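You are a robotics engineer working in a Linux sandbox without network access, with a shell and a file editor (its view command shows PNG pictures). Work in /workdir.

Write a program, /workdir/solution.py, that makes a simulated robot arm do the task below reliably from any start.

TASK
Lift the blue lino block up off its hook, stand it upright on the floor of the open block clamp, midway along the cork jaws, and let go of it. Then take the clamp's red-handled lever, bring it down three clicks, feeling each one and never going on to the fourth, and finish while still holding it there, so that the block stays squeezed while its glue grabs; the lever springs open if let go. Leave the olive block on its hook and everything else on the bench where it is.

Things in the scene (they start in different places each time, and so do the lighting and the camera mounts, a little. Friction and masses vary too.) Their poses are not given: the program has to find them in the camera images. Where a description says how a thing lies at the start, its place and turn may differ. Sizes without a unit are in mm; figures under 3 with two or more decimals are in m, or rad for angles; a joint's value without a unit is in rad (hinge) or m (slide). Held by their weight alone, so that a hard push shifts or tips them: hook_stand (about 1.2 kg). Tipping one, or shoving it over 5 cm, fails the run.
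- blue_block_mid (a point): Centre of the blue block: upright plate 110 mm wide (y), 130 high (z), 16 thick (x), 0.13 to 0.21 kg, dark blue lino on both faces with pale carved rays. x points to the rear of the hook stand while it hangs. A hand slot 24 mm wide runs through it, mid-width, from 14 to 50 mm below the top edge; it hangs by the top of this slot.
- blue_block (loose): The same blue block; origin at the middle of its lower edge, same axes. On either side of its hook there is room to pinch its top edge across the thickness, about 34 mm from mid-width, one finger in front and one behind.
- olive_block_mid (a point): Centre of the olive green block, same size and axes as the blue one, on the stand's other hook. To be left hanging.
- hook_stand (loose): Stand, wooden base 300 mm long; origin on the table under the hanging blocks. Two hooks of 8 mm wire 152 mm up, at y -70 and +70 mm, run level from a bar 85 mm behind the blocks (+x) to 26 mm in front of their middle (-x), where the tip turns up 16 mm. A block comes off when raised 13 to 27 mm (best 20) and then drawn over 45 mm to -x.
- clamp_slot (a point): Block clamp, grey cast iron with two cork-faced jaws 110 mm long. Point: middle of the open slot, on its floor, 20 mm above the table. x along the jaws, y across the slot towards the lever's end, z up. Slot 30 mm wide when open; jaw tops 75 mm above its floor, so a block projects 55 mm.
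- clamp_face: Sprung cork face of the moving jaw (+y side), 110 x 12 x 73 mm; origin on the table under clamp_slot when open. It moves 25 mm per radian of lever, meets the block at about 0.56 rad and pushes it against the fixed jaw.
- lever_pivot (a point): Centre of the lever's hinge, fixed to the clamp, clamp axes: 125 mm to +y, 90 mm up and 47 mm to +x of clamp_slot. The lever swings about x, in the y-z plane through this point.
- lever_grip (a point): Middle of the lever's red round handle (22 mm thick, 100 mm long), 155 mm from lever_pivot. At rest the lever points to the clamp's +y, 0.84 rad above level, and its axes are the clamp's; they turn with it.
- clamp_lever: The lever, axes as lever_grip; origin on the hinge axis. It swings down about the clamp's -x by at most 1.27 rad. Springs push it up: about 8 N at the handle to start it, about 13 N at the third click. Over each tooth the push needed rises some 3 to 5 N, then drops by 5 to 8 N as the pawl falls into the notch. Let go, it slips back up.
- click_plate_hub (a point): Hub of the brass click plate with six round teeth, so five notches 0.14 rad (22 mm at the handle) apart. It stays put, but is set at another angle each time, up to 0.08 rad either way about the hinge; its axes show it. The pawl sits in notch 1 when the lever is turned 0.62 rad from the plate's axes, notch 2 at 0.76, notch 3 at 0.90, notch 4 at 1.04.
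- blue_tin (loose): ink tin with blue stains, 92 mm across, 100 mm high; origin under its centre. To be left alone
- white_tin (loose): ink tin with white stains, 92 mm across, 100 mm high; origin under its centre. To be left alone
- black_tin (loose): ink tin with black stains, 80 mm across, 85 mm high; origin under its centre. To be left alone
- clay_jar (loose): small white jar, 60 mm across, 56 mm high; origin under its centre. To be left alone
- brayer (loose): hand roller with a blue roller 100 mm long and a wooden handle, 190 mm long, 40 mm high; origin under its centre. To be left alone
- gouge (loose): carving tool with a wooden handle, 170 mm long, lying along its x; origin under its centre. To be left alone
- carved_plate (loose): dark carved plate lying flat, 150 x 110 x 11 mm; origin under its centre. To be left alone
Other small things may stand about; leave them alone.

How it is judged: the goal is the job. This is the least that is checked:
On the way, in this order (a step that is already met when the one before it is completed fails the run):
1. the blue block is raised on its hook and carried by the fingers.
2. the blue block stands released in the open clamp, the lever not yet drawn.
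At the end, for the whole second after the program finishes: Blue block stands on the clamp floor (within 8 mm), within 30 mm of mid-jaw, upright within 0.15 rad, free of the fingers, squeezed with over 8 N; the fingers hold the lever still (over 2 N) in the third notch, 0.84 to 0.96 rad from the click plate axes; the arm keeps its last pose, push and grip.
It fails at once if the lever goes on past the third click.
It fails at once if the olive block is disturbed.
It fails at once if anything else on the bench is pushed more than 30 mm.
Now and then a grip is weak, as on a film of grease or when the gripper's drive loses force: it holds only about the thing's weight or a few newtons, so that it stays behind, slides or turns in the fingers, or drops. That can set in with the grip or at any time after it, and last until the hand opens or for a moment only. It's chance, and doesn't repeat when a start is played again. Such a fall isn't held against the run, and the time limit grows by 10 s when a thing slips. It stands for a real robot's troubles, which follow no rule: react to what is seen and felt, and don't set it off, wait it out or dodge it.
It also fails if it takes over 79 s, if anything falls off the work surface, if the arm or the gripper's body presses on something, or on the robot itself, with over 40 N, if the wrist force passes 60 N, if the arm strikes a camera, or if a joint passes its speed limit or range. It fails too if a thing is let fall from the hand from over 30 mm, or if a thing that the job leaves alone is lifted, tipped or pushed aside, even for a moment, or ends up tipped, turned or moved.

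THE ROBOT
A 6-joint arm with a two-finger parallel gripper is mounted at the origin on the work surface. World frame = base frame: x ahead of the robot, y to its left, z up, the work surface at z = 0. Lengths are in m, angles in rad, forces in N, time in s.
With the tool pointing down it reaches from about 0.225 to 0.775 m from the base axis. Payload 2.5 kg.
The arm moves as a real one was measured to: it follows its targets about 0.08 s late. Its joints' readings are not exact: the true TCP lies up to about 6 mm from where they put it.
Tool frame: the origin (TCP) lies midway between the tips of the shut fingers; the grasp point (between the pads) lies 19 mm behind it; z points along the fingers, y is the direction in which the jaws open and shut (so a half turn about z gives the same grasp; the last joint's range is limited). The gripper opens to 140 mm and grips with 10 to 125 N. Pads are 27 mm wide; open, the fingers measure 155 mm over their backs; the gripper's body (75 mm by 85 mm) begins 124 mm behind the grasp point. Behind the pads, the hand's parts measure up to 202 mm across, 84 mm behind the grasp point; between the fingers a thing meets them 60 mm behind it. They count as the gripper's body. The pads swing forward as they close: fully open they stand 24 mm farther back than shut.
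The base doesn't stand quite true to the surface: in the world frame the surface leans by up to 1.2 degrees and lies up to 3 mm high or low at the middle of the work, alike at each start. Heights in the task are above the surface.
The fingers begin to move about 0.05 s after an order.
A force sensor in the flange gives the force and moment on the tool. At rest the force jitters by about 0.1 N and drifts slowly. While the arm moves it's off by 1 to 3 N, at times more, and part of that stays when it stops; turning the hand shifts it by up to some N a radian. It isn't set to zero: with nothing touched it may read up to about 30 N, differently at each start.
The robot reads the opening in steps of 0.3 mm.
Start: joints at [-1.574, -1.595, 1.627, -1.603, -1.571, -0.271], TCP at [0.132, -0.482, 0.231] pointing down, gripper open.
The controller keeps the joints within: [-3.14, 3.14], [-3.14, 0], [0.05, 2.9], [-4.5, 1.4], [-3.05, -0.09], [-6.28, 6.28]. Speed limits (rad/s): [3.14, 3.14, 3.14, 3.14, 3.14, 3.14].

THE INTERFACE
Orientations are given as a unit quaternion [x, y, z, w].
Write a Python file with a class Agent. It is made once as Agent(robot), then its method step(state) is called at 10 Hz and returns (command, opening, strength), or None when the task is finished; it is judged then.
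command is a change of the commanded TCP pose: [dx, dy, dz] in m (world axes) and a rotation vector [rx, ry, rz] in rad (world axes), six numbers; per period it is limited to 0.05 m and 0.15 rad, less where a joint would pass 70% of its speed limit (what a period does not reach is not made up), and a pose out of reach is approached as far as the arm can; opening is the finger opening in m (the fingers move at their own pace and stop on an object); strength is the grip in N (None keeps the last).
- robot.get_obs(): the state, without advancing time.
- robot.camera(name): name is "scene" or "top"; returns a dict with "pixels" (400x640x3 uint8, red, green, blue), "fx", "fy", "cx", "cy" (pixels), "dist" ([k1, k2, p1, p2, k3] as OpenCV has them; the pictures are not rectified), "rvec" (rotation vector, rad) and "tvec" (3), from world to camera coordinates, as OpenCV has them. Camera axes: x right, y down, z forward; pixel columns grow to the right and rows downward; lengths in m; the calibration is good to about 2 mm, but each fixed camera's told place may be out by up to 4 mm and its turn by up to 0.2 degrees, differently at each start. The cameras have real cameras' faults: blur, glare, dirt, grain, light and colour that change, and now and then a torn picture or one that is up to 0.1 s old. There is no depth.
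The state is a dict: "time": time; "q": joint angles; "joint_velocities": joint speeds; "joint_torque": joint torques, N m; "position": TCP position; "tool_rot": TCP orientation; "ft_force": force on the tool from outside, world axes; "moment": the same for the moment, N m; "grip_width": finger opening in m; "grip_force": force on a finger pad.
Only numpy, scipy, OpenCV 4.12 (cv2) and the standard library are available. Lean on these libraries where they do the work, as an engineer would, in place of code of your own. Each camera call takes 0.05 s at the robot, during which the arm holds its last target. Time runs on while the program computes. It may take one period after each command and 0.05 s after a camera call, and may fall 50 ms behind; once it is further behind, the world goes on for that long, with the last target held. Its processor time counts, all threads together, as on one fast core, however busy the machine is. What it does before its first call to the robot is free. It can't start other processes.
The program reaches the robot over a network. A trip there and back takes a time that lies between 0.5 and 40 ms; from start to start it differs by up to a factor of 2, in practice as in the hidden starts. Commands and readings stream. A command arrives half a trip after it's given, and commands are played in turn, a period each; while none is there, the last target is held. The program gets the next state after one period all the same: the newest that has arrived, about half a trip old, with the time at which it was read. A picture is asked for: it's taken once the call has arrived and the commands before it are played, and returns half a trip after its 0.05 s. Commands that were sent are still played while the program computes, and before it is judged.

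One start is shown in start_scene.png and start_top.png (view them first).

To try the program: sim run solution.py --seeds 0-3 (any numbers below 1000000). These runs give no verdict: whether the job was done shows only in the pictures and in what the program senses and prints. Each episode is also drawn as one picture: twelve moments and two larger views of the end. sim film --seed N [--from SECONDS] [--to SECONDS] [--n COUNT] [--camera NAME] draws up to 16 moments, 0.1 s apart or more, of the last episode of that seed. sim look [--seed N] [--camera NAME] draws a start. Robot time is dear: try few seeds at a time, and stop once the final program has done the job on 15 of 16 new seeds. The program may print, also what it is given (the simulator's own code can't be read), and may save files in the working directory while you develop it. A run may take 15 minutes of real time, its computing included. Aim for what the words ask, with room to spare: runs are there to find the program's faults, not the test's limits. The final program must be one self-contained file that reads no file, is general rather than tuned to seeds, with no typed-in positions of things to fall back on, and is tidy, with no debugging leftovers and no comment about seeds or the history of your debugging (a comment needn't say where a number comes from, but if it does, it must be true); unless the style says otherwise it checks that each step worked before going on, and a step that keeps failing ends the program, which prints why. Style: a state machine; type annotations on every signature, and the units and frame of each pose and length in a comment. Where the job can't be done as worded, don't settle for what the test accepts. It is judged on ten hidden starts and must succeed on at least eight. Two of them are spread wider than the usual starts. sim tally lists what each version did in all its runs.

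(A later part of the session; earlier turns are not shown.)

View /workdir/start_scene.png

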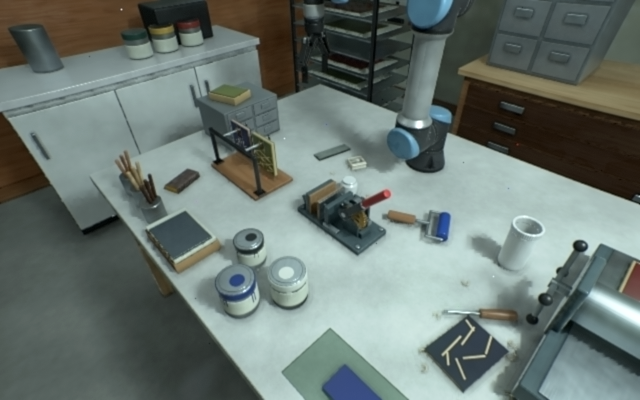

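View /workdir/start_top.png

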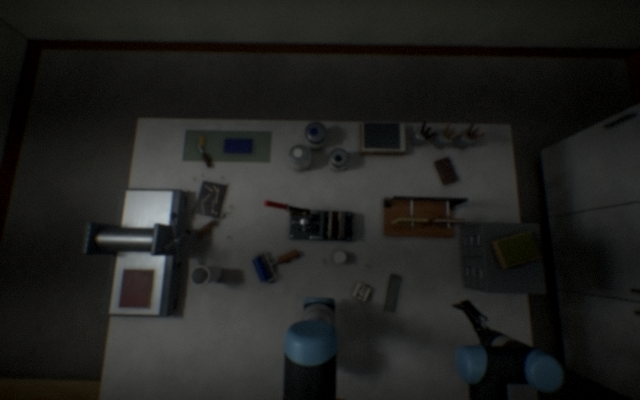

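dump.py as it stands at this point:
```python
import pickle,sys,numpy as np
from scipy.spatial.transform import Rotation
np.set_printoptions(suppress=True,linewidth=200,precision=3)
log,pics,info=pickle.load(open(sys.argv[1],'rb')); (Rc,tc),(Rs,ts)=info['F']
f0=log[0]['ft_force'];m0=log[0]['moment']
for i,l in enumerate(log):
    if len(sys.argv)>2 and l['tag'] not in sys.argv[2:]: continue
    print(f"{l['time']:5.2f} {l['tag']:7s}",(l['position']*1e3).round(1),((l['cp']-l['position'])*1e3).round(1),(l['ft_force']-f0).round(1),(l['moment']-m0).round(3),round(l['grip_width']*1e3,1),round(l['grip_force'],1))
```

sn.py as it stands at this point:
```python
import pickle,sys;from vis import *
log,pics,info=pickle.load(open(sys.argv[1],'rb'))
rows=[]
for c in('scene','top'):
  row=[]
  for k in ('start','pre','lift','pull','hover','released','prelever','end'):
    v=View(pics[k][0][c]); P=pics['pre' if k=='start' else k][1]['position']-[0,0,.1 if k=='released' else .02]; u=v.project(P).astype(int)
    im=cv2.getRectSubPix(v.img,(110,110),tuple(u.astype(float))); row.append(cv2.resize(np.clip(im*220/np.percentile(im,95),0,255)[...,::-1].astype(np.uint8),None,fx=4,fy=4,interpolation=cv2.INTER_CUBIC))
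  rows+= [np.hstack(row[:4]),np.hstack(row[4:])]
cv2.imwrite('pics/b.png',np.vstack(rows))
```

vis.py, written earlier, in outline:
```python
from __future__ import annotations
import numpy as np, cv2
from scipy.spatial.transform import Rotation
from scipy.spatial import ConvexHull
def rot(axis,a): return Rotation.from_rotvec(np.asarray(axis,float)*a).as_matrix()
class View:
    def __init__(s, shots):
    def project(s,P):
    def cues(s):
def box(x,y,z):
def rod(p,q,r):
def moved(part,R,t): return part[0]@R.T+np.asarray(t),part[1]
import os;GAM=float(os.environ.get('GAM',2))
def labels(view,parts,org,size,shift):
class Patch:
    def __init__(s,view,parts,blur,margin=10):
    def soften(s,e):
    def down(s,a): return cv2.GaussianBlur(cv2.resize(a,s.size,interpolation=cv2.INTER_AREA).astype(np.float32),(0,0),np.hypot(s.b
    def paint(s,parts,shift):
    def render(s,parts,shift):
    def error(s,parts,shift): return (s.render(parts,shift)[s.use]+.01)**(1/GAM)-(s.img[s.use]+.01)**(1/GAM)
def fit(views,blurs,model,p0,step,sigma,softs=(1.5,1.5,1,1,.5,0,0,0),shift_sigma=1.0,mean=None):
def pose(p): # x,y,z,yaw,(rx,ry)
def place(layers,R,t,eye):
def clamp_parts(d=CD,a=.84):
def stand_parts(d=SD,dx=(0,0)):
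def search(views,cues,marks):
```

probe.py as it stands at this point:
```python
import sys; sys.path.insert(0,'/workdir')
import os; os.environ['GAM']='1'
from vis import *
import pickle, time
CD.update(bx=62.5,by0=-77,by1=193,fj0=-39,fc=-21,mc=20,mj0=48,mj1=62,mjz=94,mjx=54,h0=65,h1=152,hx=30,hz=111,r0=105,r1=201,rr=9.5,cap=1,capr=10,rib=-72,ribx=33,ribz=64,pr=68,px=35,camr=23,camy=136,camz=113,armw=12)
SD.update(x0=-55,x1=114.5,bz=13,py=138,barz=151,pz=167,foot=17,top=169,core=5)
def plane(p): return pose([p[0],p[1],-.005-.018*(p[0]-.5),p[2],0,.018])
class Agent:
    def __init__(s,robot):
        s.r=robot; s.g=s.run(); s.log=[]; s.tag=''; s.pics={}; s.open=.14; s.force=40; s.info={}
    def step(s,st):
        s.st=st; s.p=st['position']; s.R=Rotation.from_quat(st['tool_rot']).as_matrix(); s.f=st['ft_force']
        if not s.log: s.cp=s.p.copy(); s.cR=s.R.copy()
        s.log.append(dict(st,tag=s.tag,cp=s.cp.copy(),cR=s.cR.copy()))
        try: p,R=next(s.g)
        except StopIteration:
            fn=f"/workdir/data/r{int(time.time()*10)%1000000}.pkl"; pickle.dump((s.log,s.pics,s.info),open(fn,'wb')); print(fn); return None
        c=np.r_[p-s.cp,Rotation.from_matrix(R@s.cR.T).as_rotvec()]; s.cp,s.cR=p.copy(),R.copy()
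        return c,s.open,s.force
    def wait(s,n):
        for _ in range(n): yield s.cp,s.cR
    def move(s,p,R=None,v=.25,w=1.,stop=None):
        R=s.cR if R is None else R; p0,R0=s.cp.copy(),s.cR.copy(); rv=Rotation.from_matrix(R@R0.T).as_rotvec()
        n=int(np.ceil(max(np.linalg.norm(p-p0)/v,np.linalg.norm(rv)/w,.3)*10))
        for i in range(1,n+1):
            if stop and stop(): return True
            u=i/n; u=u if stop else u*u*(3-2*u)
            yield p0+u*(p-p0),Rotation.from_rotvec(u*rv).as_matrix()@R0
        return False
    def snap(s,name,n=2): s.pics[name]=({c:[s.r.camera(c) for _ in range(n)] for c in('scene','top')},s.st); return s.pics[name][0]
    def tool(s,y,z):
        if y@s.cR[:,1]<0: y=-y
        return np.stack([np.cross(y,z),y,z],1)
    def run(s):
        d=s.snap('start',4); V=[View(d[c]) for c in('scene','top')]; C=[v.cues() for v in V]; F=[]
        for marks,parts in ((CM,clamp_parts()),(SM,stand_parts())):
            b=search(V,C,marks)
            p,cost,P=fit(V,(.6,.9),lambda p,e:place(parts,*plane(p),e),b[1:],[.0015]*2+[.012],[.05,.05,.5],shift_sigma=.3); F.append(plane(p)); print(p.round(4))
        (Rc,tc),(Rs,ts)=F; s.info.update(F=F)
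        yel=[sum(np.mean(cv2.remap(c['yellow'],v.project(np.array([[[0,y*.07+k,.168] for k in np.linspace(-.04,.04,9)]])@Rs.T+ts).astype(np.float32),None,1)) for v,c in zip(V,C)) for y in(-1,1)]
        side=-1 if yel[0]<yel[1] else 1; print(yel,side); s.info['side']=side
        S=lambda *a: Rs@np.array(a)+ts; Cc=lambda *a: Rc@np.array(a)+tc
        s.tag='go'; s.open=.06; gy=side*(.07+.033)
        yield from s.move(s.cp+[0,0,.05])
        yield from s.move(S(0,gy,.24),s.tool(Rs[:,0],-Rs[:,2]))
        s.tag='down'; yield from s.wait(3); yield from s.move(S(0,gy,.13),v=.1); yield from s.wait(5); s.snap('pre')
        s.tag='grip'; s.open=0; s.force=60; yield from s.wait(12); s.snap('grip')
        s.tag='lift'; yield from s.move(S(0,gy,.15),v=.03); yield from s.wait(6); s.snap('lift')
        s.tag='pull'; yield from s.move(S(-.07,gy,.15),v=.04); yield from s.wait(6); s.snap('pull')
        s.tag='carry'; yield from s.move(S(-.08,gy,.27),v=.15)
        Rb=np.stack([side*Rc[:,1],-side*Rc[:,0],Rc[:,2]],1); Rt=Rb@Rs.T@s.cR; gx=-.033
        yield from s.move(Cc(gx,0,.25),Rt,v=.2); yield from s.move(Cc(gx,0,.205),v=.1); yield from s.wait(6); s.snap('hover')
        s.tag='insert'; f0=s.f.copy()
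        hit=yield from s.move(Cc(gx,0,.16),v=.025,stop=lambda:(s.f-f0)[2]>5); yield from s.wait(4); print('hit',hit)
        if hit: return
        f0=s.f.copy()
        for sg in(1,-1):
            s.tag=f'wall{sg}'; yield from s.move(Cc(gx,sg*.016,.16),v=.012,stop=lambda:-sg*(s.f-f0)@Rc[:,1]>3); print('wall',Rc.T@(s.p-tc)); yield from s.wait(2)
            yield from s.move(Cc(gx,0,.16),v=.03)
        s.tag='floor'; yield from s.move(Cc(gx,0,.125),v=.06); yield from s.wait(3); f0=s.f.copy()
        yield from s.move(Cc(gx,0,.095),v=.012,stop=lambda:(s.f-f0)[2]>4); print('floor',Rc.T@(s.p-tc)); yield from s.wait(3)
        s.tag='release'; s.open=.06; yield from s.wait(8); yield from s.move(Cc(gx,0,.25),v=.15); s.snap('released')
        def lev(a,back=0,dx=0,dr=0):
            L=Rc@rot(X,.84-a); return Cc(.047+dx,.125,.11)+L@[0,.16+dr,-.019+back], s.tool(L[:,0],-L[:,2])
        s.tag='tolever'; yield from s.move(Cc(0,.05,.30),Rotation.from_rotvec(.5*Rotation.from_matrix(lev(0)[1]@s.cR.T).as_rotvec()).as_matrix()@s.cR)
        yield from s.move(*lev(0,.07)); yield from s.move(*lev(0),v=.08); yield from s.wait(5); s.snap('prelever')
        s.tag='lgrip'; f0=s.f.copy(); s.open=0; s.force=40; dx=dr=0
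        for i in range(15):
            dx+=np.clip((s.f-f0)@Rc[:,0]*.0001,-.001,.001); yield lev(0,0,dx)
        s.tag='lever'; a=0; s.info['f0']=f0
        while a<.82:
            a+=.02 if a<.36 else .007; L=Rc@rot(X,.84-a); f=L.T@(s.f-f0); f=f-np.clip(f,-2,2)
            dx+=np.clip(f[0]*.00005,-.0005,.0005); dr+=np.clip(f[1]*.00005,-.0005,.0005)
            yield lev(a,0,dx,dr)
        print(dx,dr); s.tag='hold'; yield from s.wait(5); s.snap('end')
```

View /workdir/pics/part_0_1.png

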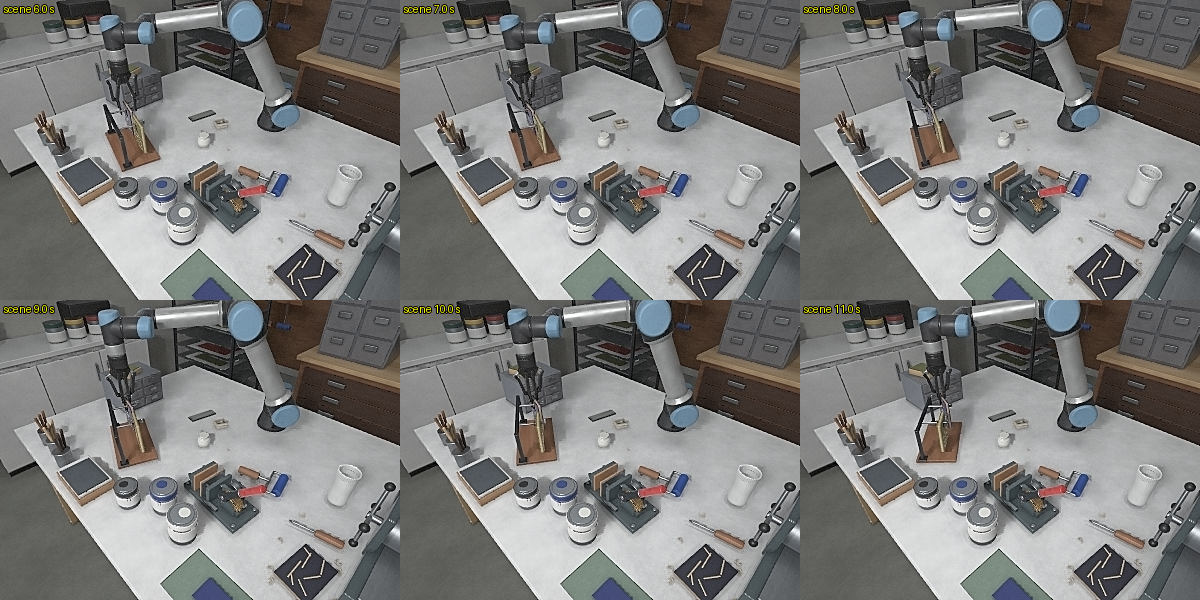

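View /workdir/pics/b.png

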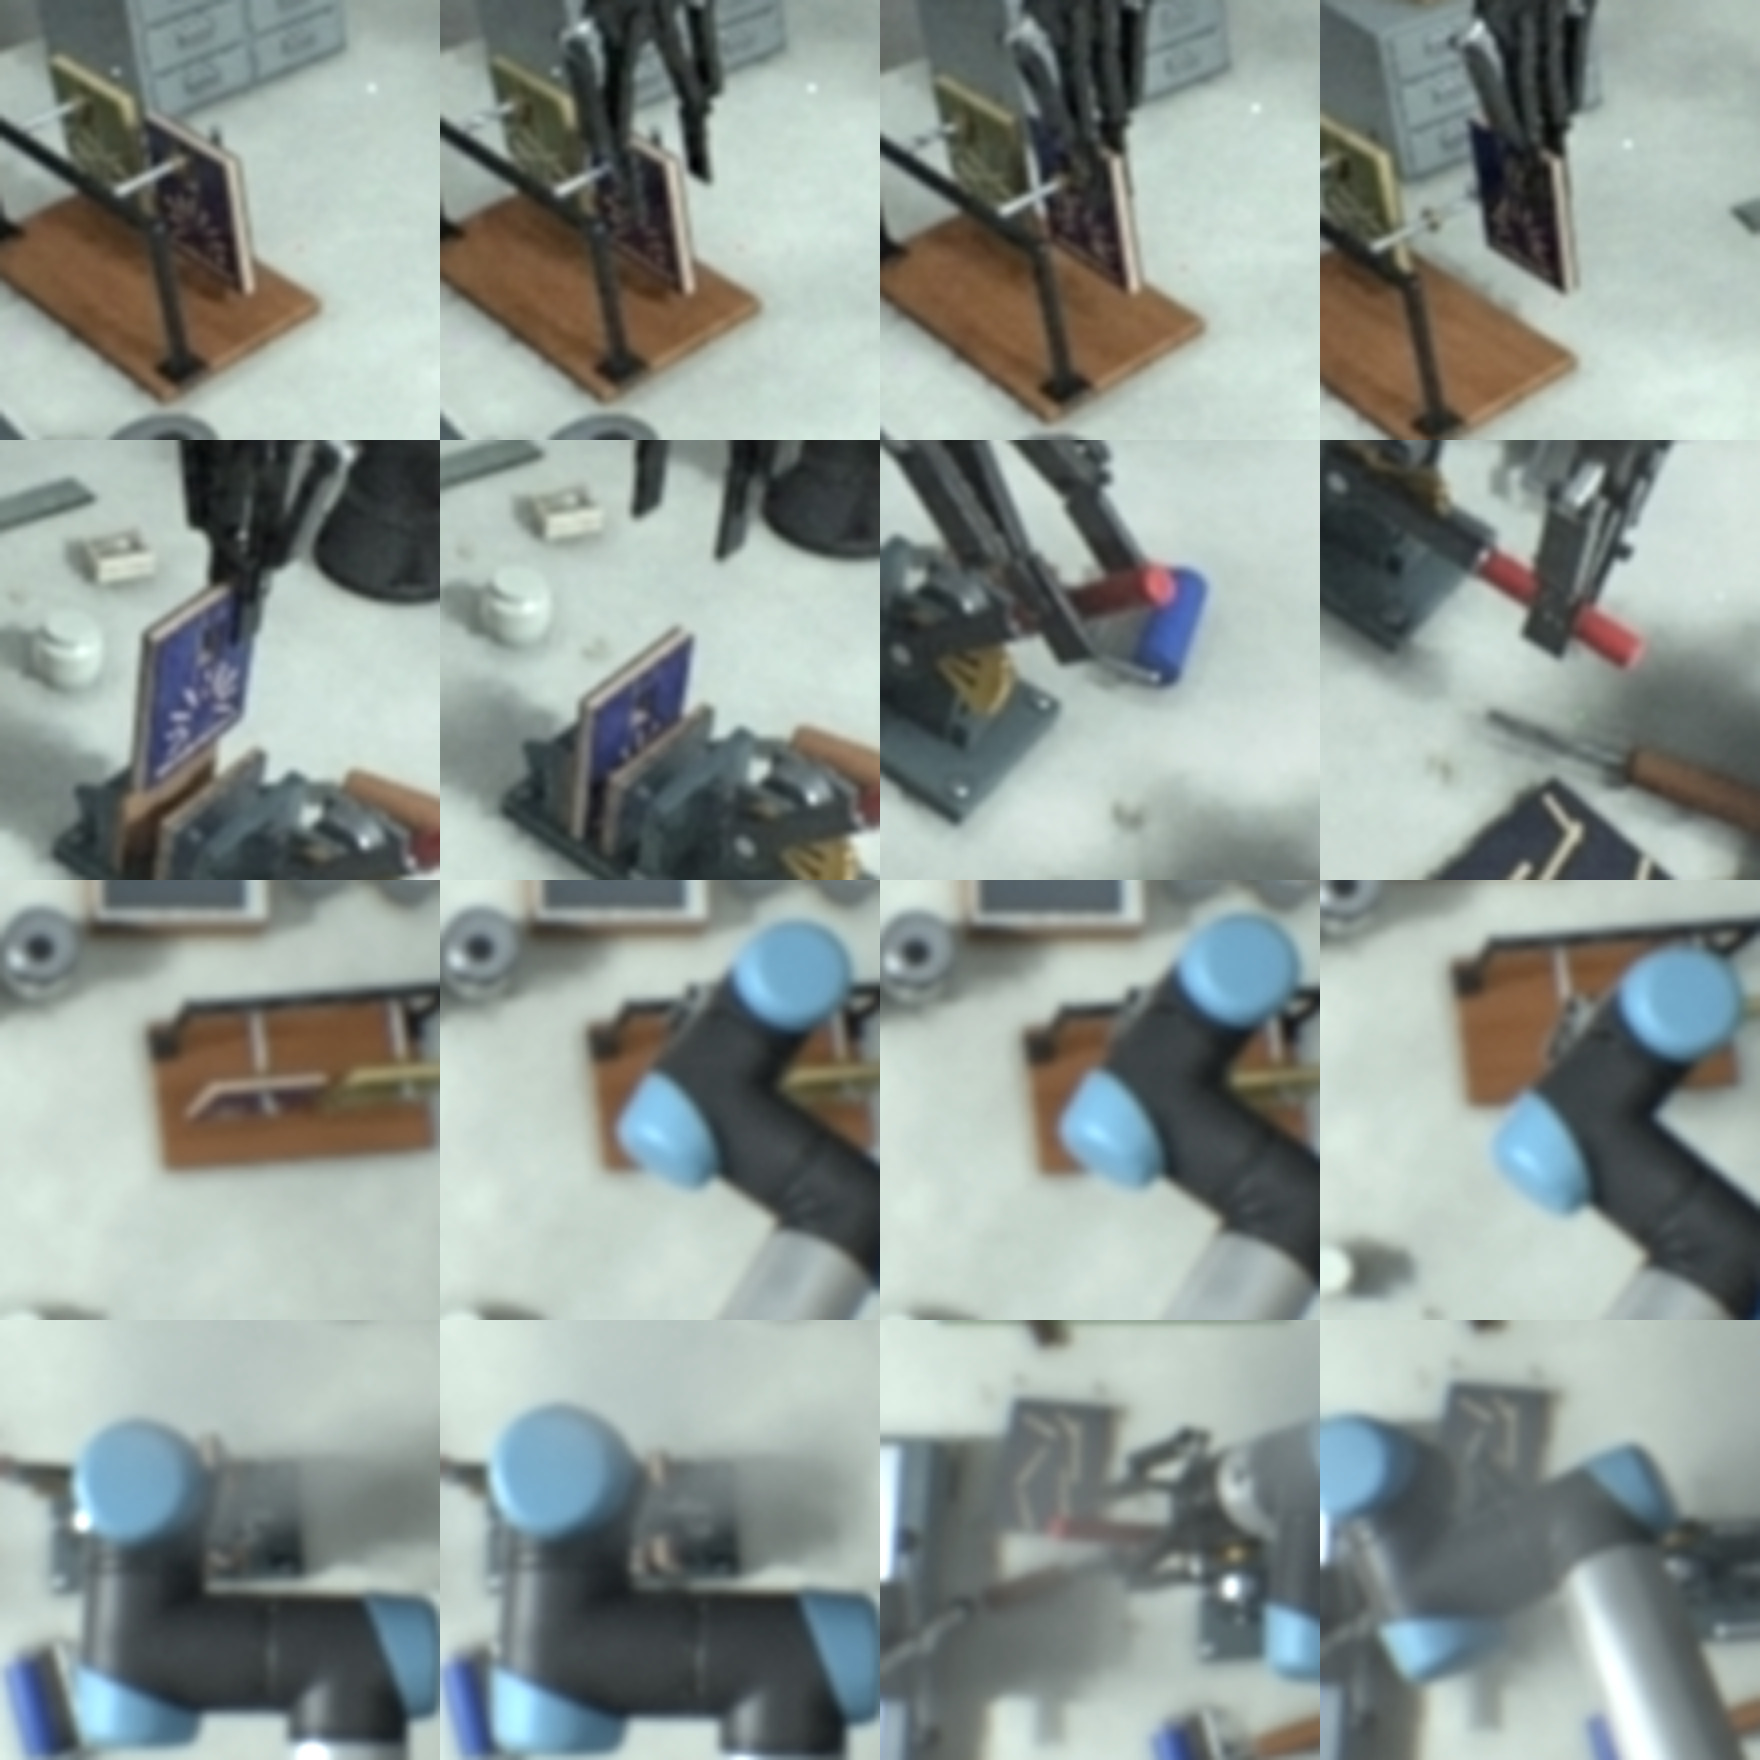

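```bash
cd /workdir; sed -e "s/s.tag='pull'; yield from s.move(S(-.07,gy,.15),v=.04); yield from s.wait(6); s.snap('pull')/s.tag='pull'; yield from s.move(S(-.04,gy,.15),v=.04); yield from s.wait(3); s.snap('pull'); return/" probe.py > probe2.py; sim run probe2.py --seeds 1-1; f=$(ls -t data/r*|head -1); python3 dump.py $f down grip lift pull | tr -s ' ' | tail -62; sed -i "s/for k in (.*):/for k in sys.argv[2:]:/; s/rows+= .*/rows+=[np.hstack(row)]/" sn.py; python3 sn.py $f pre grip lift pull
```

View /workdir/pics/b.png

```text
seed 1: ran (11.87 s, 1.05 s of it while the program computed)
  peaks (forces smoothed over 0.04 s; joint_speed as a share of its limit): {'wrist_N': 11.15, 'joint_speed': 0.33}
  printed:
    [ 0.5659  0.0917 -0.0936 -0.239   0.9801 -1.2749  0.4818]
    [ 0.6011 -0.3271 -0.2783 -0.4706  0.1171  0.3126  1.5286]
    [np.float32(0.28199232), np.float32(0.58770883)] -1
    /workdir/data/r140755.pkl
seed 1 drawn, picture: /workdir/pics/film_15_1.png
1 run
 3.88 down [ 576.8 -426.1 233.5] [ 0.4 -0. 0.2] [-1.5 -0.4 0.2] [-0.004 -0.175 0.106] 60.0 0.0
 3.98 down [ 577.2 -426.1 233.5] [-0. -0. 0.1] [-2. -0.1 0.7] [-0.022 -0.103 0.109] 60.0 0.0
 4.08 down [ 577.2 -426.2 233.6] [-0. -0. 0.] [-2.1 -0.2 0.5] [-0.013 -0.103 0.11 ] 60.0 0.0
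 4.18 down [ 577.2 -426.2 233.2] [-0.1 0.1 -2.1] [-1.9 -0.4 0.7] [-0.014 -0.102 0.113] 60.0 0.0
 4.28 down [ 577.2 -426.3 230.1] [-0.2 0.1 -6.1] [-2. 0.3 0.8] [-0.012 -0.101 0.096] 60.0 0.0
 4.38 down [ 577.1 -426.3 223. ] [-0.3 0.1 -9.4] [-1.8 0.5 1.2] [-0.008 -0.11 0.105] 60.0 0.0
 4.48 down [ 576.9 -426.3 212.4] [ -0.3 0.1 -11.8] [-1.3 -0.1 1. ] [-0.013 -0.111 0.123] 60.0 0.0
 4.58 down [ 576.6 -426.3 199.4] [ -0.3 0.1 -13.2] [-1.5 -1. 1.6] [-0.019 -0.1 0.106] 60.0 0.0
 4.68 down [ 576.4 -426.3 185. ] [ -0.3 0.1 -13.8] [-1.4 -1.1 -0.3] [-0.007 -0.102 0.105] 60.0 0.0
 4.78 down [ 576.1 -426.2 170.1] [ -0.3 0.1 -13.4] [-1.4 -0.9 -0.3] [-0.013 -0.106 0.123] 60.0 0.0
 4.88 down [ 575.8 -426.2 155.8] [ -0.2 0. -12.1] [-1.5 -0.8 0.4] [-0.024 -0.094 0.116] 60.0 0.0
 4.98 down [ 575.5 -426.1 143.1] [-0.2 -0. -9.9] [-2.6 -1.7 1.1] [-0.019 -0.094 0.12 ] 60.0 0.0
 5.08 down [ 575.3 -426.1 133. ] [-0. -0.1 -6.7] [-2.3 0.5 -0.2] [-0.008 -0.102 0.109] 60.0 0.0
 5.18 down [ 575.1 -426. 126.3] [ 0.1 -0.1 -2.7] [-1.8 -0.1 0.4] [-0.02 -0.094 0.109] 60.0 0.0
 5.28 down [ 575.1 -426.1 123.8] [ 0.1 -0.1 -0.2] [-1.7 0. -0.5] [-0.011 -0.105 0.113] 60.0 0.0
 5.38 down [ 575.1 -426.2 123.6] [ 0. -0. 0.1] [-1.7 -0. 0.7] [-0.021 -0.098 0.113] 60.0 0.0
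 5.48 down [ 575.2 -426.2 123.7] [ 0. 0. -0.] [-1.7 0.1 0.5] [-0.024 -0.102 0.106] 60.0 0.0
 5.58 down [ 575.2 -426.2 123.7] [0. 0. 0.] [-1.9 -0. 0.8] [-0.022 -0.097 0.109] 60.0 0.0
 5.68 down [ 575.2 -426.2 123.7] [-0. 0. -0.] [-1.7 -0.2 0.6] [-0.017 -0.101 0.117] 60.0 0.0
 6.05 grip [ 575.2 -426.2 123.7] [-0. -0. -0.] [-1.6 0. 0.6] [-0.021 -0.106 0.109] 53.9 0.0
 6.15 grip [ 575.7 -426.3 124. ] [-0.5 0.1 -0.4] [ 2.6 -1. 2.9] [-0.271 -1.505 0.063] 29.5 1.8
 6.25 grip [ 575.4 -426.3 124.4] [-0.3 0.1 -0.7] [-2.3 1.8 5.6] [ 0.454 -0.391 0.308] 15.6 58.3
 6.35 grip [ 575.5 -426.2 124.4] [-0.4 0. -0.7] [-2.5 1.3 5. ] [ 0.386 -0.385 0.299] 15.6 58.6
 6.45 grip [ 575.6 -426.2 124.3] [-0.4 0. -0.7] [-2.5 1.4 5.2] [ 0.383 -0.383 0.301] 15.6 58.6
 6.55 grip [ 575.6 -426.2 124.4] [-0.4 0. -0.7] [-2.4 1.5 5.2] [ 0.382 -0.381 0.3 ] 15.6 58.6
 6.65 grip [ 575.6 -426.2 124.4] [-0.4 0. -0.7] [-2.6 1.5 5.2] [ 0.386 -0.383 0.301] 15.6 58.6
 6.75 grip [ 575.6 -426.2 124.3] [-0.4 0. -0.7] [-2.4 1.6 5.3] [ 0.385 -0.382 0.306] 15.6 58.6
 6.85 grip [ 575.6 -426.2 124.4] [-0.4 0.1 -0.7] [-2.5 1.5 5.3] [ 0.381 -0.384 0.302] 15.6 58.6
 6.95 grip [ 575.5 -426.2 124.3] [-0.4 0. -0.7] [-2.4 1.6 5.1] [ 0.384 -0.39 0.298] 15.6 58.6
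 7.05 grip [ 575.5 -426.2 124.3] [-0.4 0. -0.7] [-2.4 1.3 5.1] [ 0.385 -0.382 0.306] 15.6 58.6
 7.15 grip [ 575.6 -426.2 124.4] [-0.4 0. -0.7] [-2.4 1.4 5.4] [ 0.38 -0.382 0.303] 15.6 58.6
 7.53 lift [ 575.5 -426.2 124.4] [-0.3 -0. 0.3] [-1.6 0.6 1.2] [ 0.047 -0.7 0.286] 15.6 58.3
 7.62 lift [ 575.1 -425.9 124.9] [ 0.1 -0.3 2.8] [-2.7 0.4 -9.7] [-0.089 -0.097 0.326] 15.6 58.3
 7.72 lift [ 574.9 -425.5 126.7] [ 0.4 -0.7 4.8] [ -0.9 0.6 -10.8] [ 0.094 -0.327 0.307] 15.3 58.1
 7.83 lift [ 574.9 -425.5 130.5] [ 0.5 -0.7 5.3] [ -2.5 1.8 -10.3] [ 0.226 -0.159 0.26 ] 15.3 57.9
 7.92 lift [ 575. -425.6 134.7] [ 0.5 -0.6 5. ] [ -2.3 -0.1 -10.8] [ 0.057 -0.209 0.279] 15.3 57.9
 8.03 lift [ 575.1 -425.7 138.5] [ 0.4 -0.5 4.1] [ -1.8 1. -10.7] [-0.014 -0.245 0.29 ] 15.3 57.8
 8.12 lift [ 575.2 -425.7 141.2] [ 0.4 -0.5 2.5] [ -1.3 0.4 -10.4] [-0.038 -0.207 0.286] 15.0 57.7
 8.22 lift [ 575.2 -425.7 142.2] [ 0.3 -0.5 1.4] [ -1.8 0.8 -10.8] [ 0.023 -0.201 0.274] 15.0 57.7
 8.32 lift [ 575.1 -425.6 142.3] [ 0.4 -0.5 1.4] [ -1.9 0.8 -10.9] [ 0.021 -0.147 0.261] 15.0 57.7
 8.43 lift [ 575.1 -425.6 142.3] [ 0.4 -0.5 1.3] [ -2. 0.4 -11. ] [ 0.005 -0.168 0.28 ] 15.0 57.8
 8.53 lift [ 575.1 -425.6 142.3] [ 0.4 -0.5 1.4] [ -1.9 0.6 -11.1] [-0.018 -0.185 0.279] 15.0 58.2
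 8.62 lift [ 575.1 -425.7 142.3] [ 0.4 -0.5 1.4] [ -1.7 0.3 -10.9] [-0.008 -0.184 0.278] 15.0 58.3
 8.72 lift [ 575.1 -425.6 142.3] [ 0.4 -0.5 1.4] [ -1.8 0.7 -10.9] [-0. -0.163 0.271] 15.0 58.1
 9.09 pull [ 574.9 -425.6 142.3] [-0.4 -0.2 1.4] [ -1.5 0.4 -11.2] [ 0.021 -0.274 0.272] 15.0 58.1
 9.19 pull [ 573.6 -425.1 142.2] [-2.1 0.1 1.5] [ -1. 0.5 -10.4] [ 0.051 -0.314 0.265] 15.0 58.0
 9.29 pull [ 570.7 -424.3 142.3] [-3.4 0.5 1.5] [ -1.1 2.1 -11. ] [ 0.026 -0.315 0.255] 15.0 57.7
 9.39 pull [ 566.3 -423.1 142.4] [-4.3 0.7 1.5] [ -1.6 0.4 -11.8] [ 0.013 -0.305 0.261] 15.0 57.5
 9.49 pull [ 561.1 -421.6 142.5] [-4.8 0.9 1.5] [ -1. 0.8 -11.8] [ 0.021 -0.301 0.26 ] 15.0 57.5
 9.59 pull [ 555.5 -419.9 142.7] [-4.9 0.9 1.5] [ -1.2 1.2 -10.5] [ 0.035 -0.284 0.246] 15.0 57.4
 9.69 pull [ 549.9 -418.4 142.8] [-4.5 0.8 1.4] [ -0.2 1. -10.5] [ 0.018 -0.261 0.245] 15.0 57.4
 9.79 pull [ 544.7 -416.9 142.9] [-3.7 0.6 1.4] [ -2. -0.4 -10.4] [ 0.047 -0.245 0.226] 15.0 57.2
 9.89 pull [ 540.6 -415.7 143. ] [-2.4 0.2 1.3] [ -1.6 0.4 -11.4] [ 0.045 -0.214 0.217] 15.0 57.3
 9.99 pull [ 537.9 -415. 143.1] [-0.8 -0.2 1.3] [ -1.9 0.2 -11.9] [ 0.046 -0.184 0.219] 14.7 57.3
10.09 pull [ 536.8 -414.7 143.1] [ 0.3 -0.5 1.2] [ -0.7 0.3 -11. ] [ 0.029 -0.234 0.223] 14.7 57.3
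10.19 pull [ 536.7 -414.6 143.1] [ 0.4 -0.6 1.3] [ -0.6 0.4 -10.9] [ 0.009 -0.281 0.226] 14.7 57.3
10.29 pull [ 536.7 -414.6 143.1] [ 0.4 -0.6 1.3] [ -0.4 0. -10.8] [ 0.002 -0.263 0.229] 14.7 57.3
```

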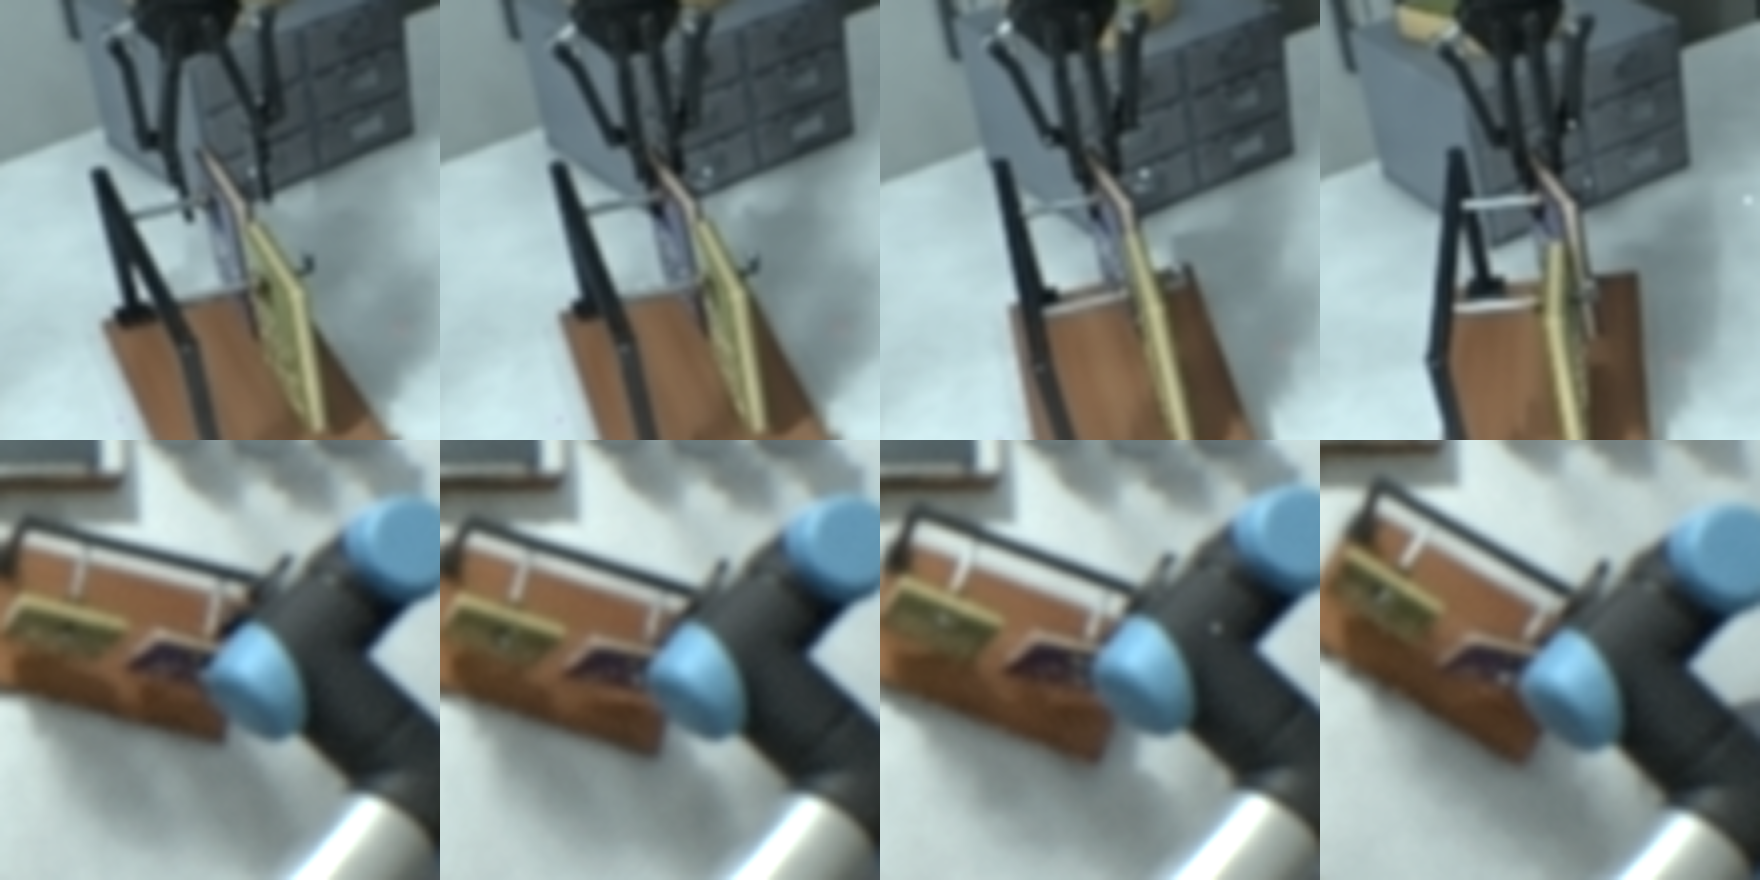

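```bash
cd /workdir; cat > ov.py <<'E'
import pickle,sys;from vis import *
log,pics,info=pickle.load(open(sys.argv[1],'rb')); (Rc,tc),(Rs,ts)=info['F']
rows=[];s=10;W=60
for c in('scene','top'):
  row=[]
  for k in sys.argv[2:]:
    v=View(pics[k][0][c]); st=pics['pre' if k=='start' else k][1]; u=(v.project(pics['pre'][1]['position']).astype(int)-W//2)
    im=v.img[u[1]:u[1]+W,u[0]:u[0]+W]; im=cv2.resize((255*np.clip(im/np.percentile(im,95),0,1)**.7)[...,::-1].astype(np.uint8),None,fx=s,fy=s,interpolation=cv2.INTER_CUBIC)
    def L(P,col): cv2.polylines(im,[((v.project(np.array(P))-u+.5)*s).astype(np.int32)],False,col,1,16)
    R=Rotation.from_quat(st['tool_rot']).as_matrix(); w=st['grip_width']/2
    for g in(-1,1):
        if k!='start': L(np.array([[-.0135,g*w,-.06],[-.0135,g*w,0],[.0135,g*w,0],[.0135,g*w,-.06]])@R.T+st['position'],(0,0,255))
        L(np.array([[.085,g*.07,.152],[-.026,g*.07,.152],[-.026,g*.07,.168]])@Rs.T+ts,(0,255,0))
        L(np.array([[0,g*.07+a,b] for a,b in [(-.055,.04),(-.055,.17),(.055,.17),(.055,.04)]])@Rs.T+ts,(255,255,0))
    row.append(im)
  rows.append(np.hstack(row))
cv2.imwrite('pics/b.png',np.vstack(rows))
E
python3 ov.py data/r140755.pkl start pre grip
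```

View /workdir/pics/b.png

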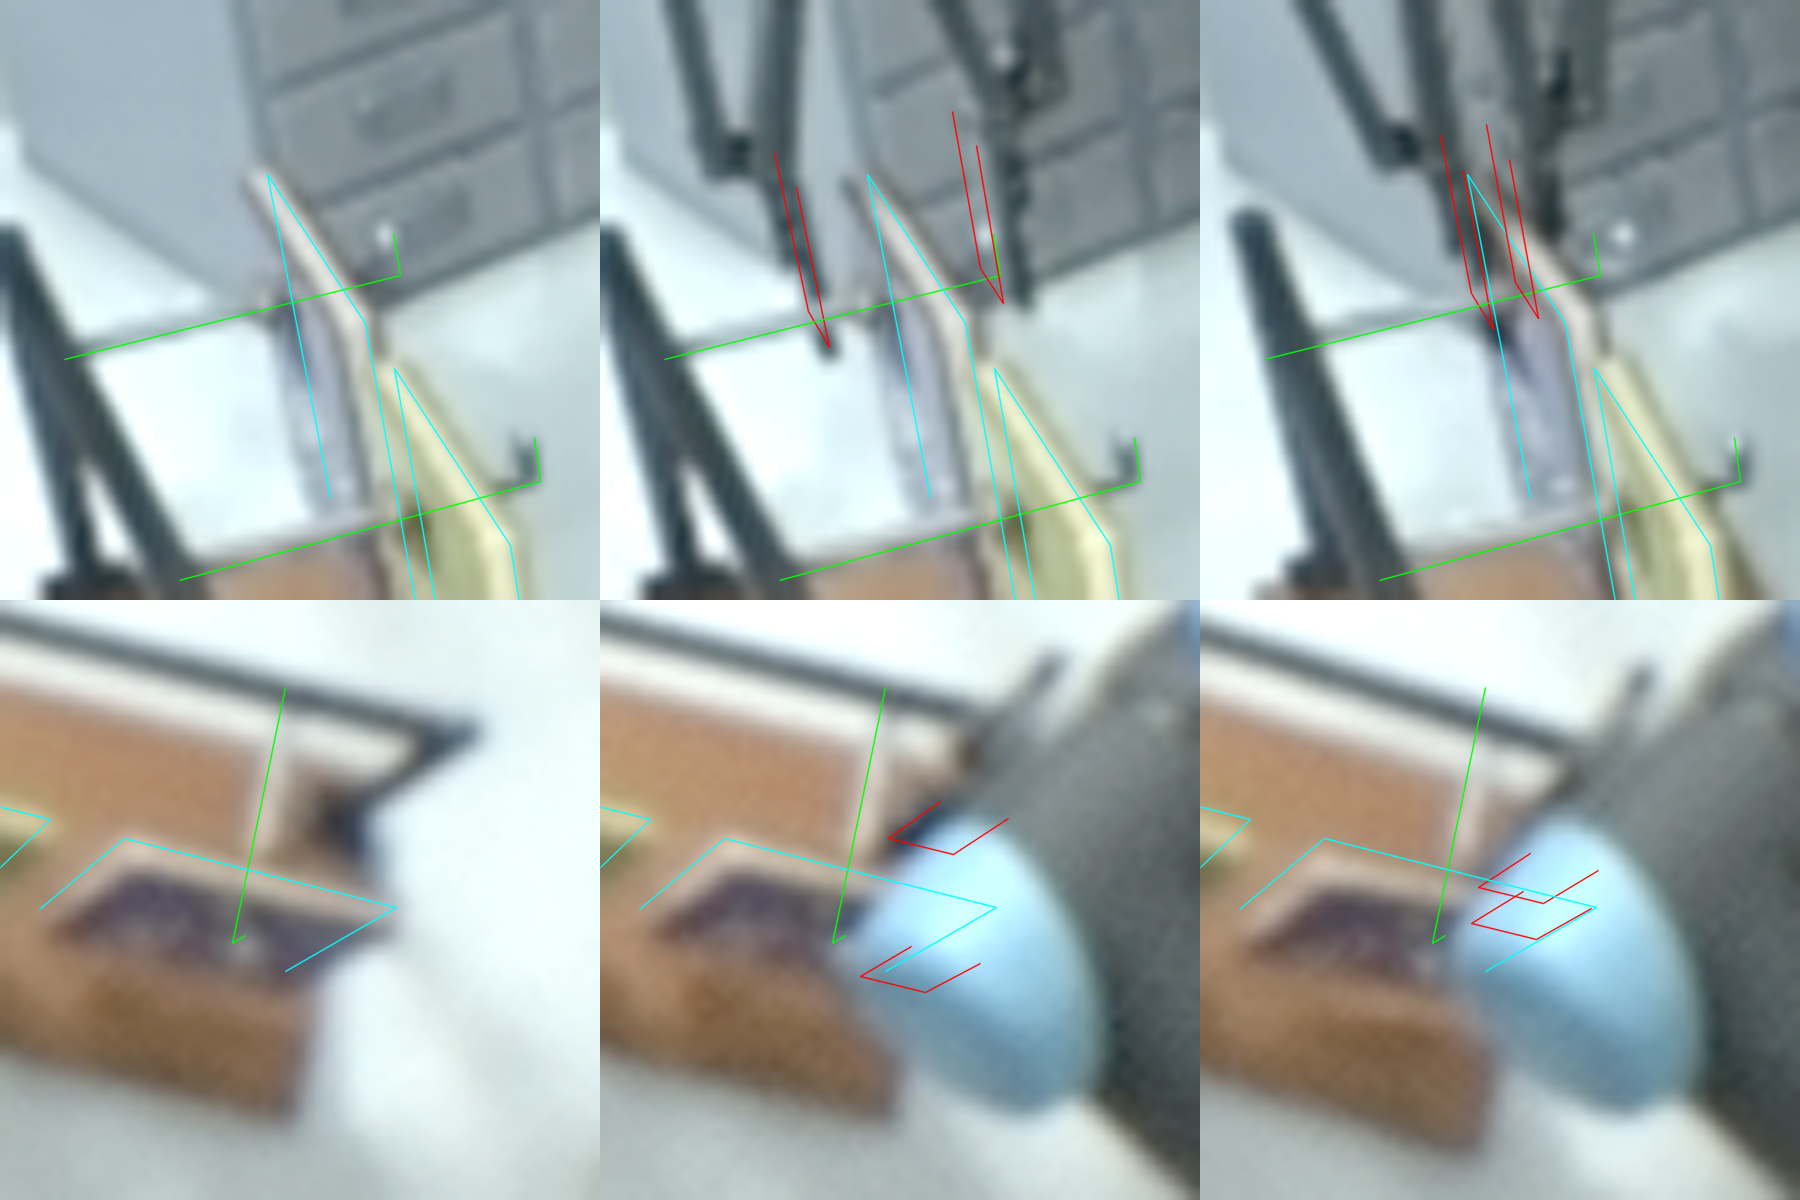

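```bash
cd /workdir; cat > ov2.py <<'E'
import pickle,sys;from vis import *
log,pics,info=pickle.load(open('data/r139666.pkl','rb')); (Rc,tc),(Rs,ts)=info['F']
row=[];s=18;W=44
for c in('scene','top'):
    v=View(sum([pics[k][0][c] for k in('released','prelever','end')],[])); u=v.project(Rs@[.02,.07,.152]+ts).astype(int)-W//2
    im=v.img[u[1]:u[1]+W,u[0]:u[0]+W]; im=cv2.resize((255*np.clip(im/np.percentile(im,95),0,1)**.8)[...,::-1].astype(np.uint8),None,fx=s,fy=s,interpolation=cv2.INTER_CUBIC)
    for x in(-.026,0,.01,.02,.085): cv2.polylines(im,[((v.project(np.array([[x,.07,.172],[x,.07,.182]] if c=='scene' else [[x,.09,.152],[x,.1,.152]])@Rs.T+ts)-u+.5)*s).astype(np.int32)],False,(0,0,255),1,16)
    row.append(im)
cv2.imwrite('pics/b.png',np.hstack(row))
E
python3 ov2.py
```

View /workdir/pics/b.png

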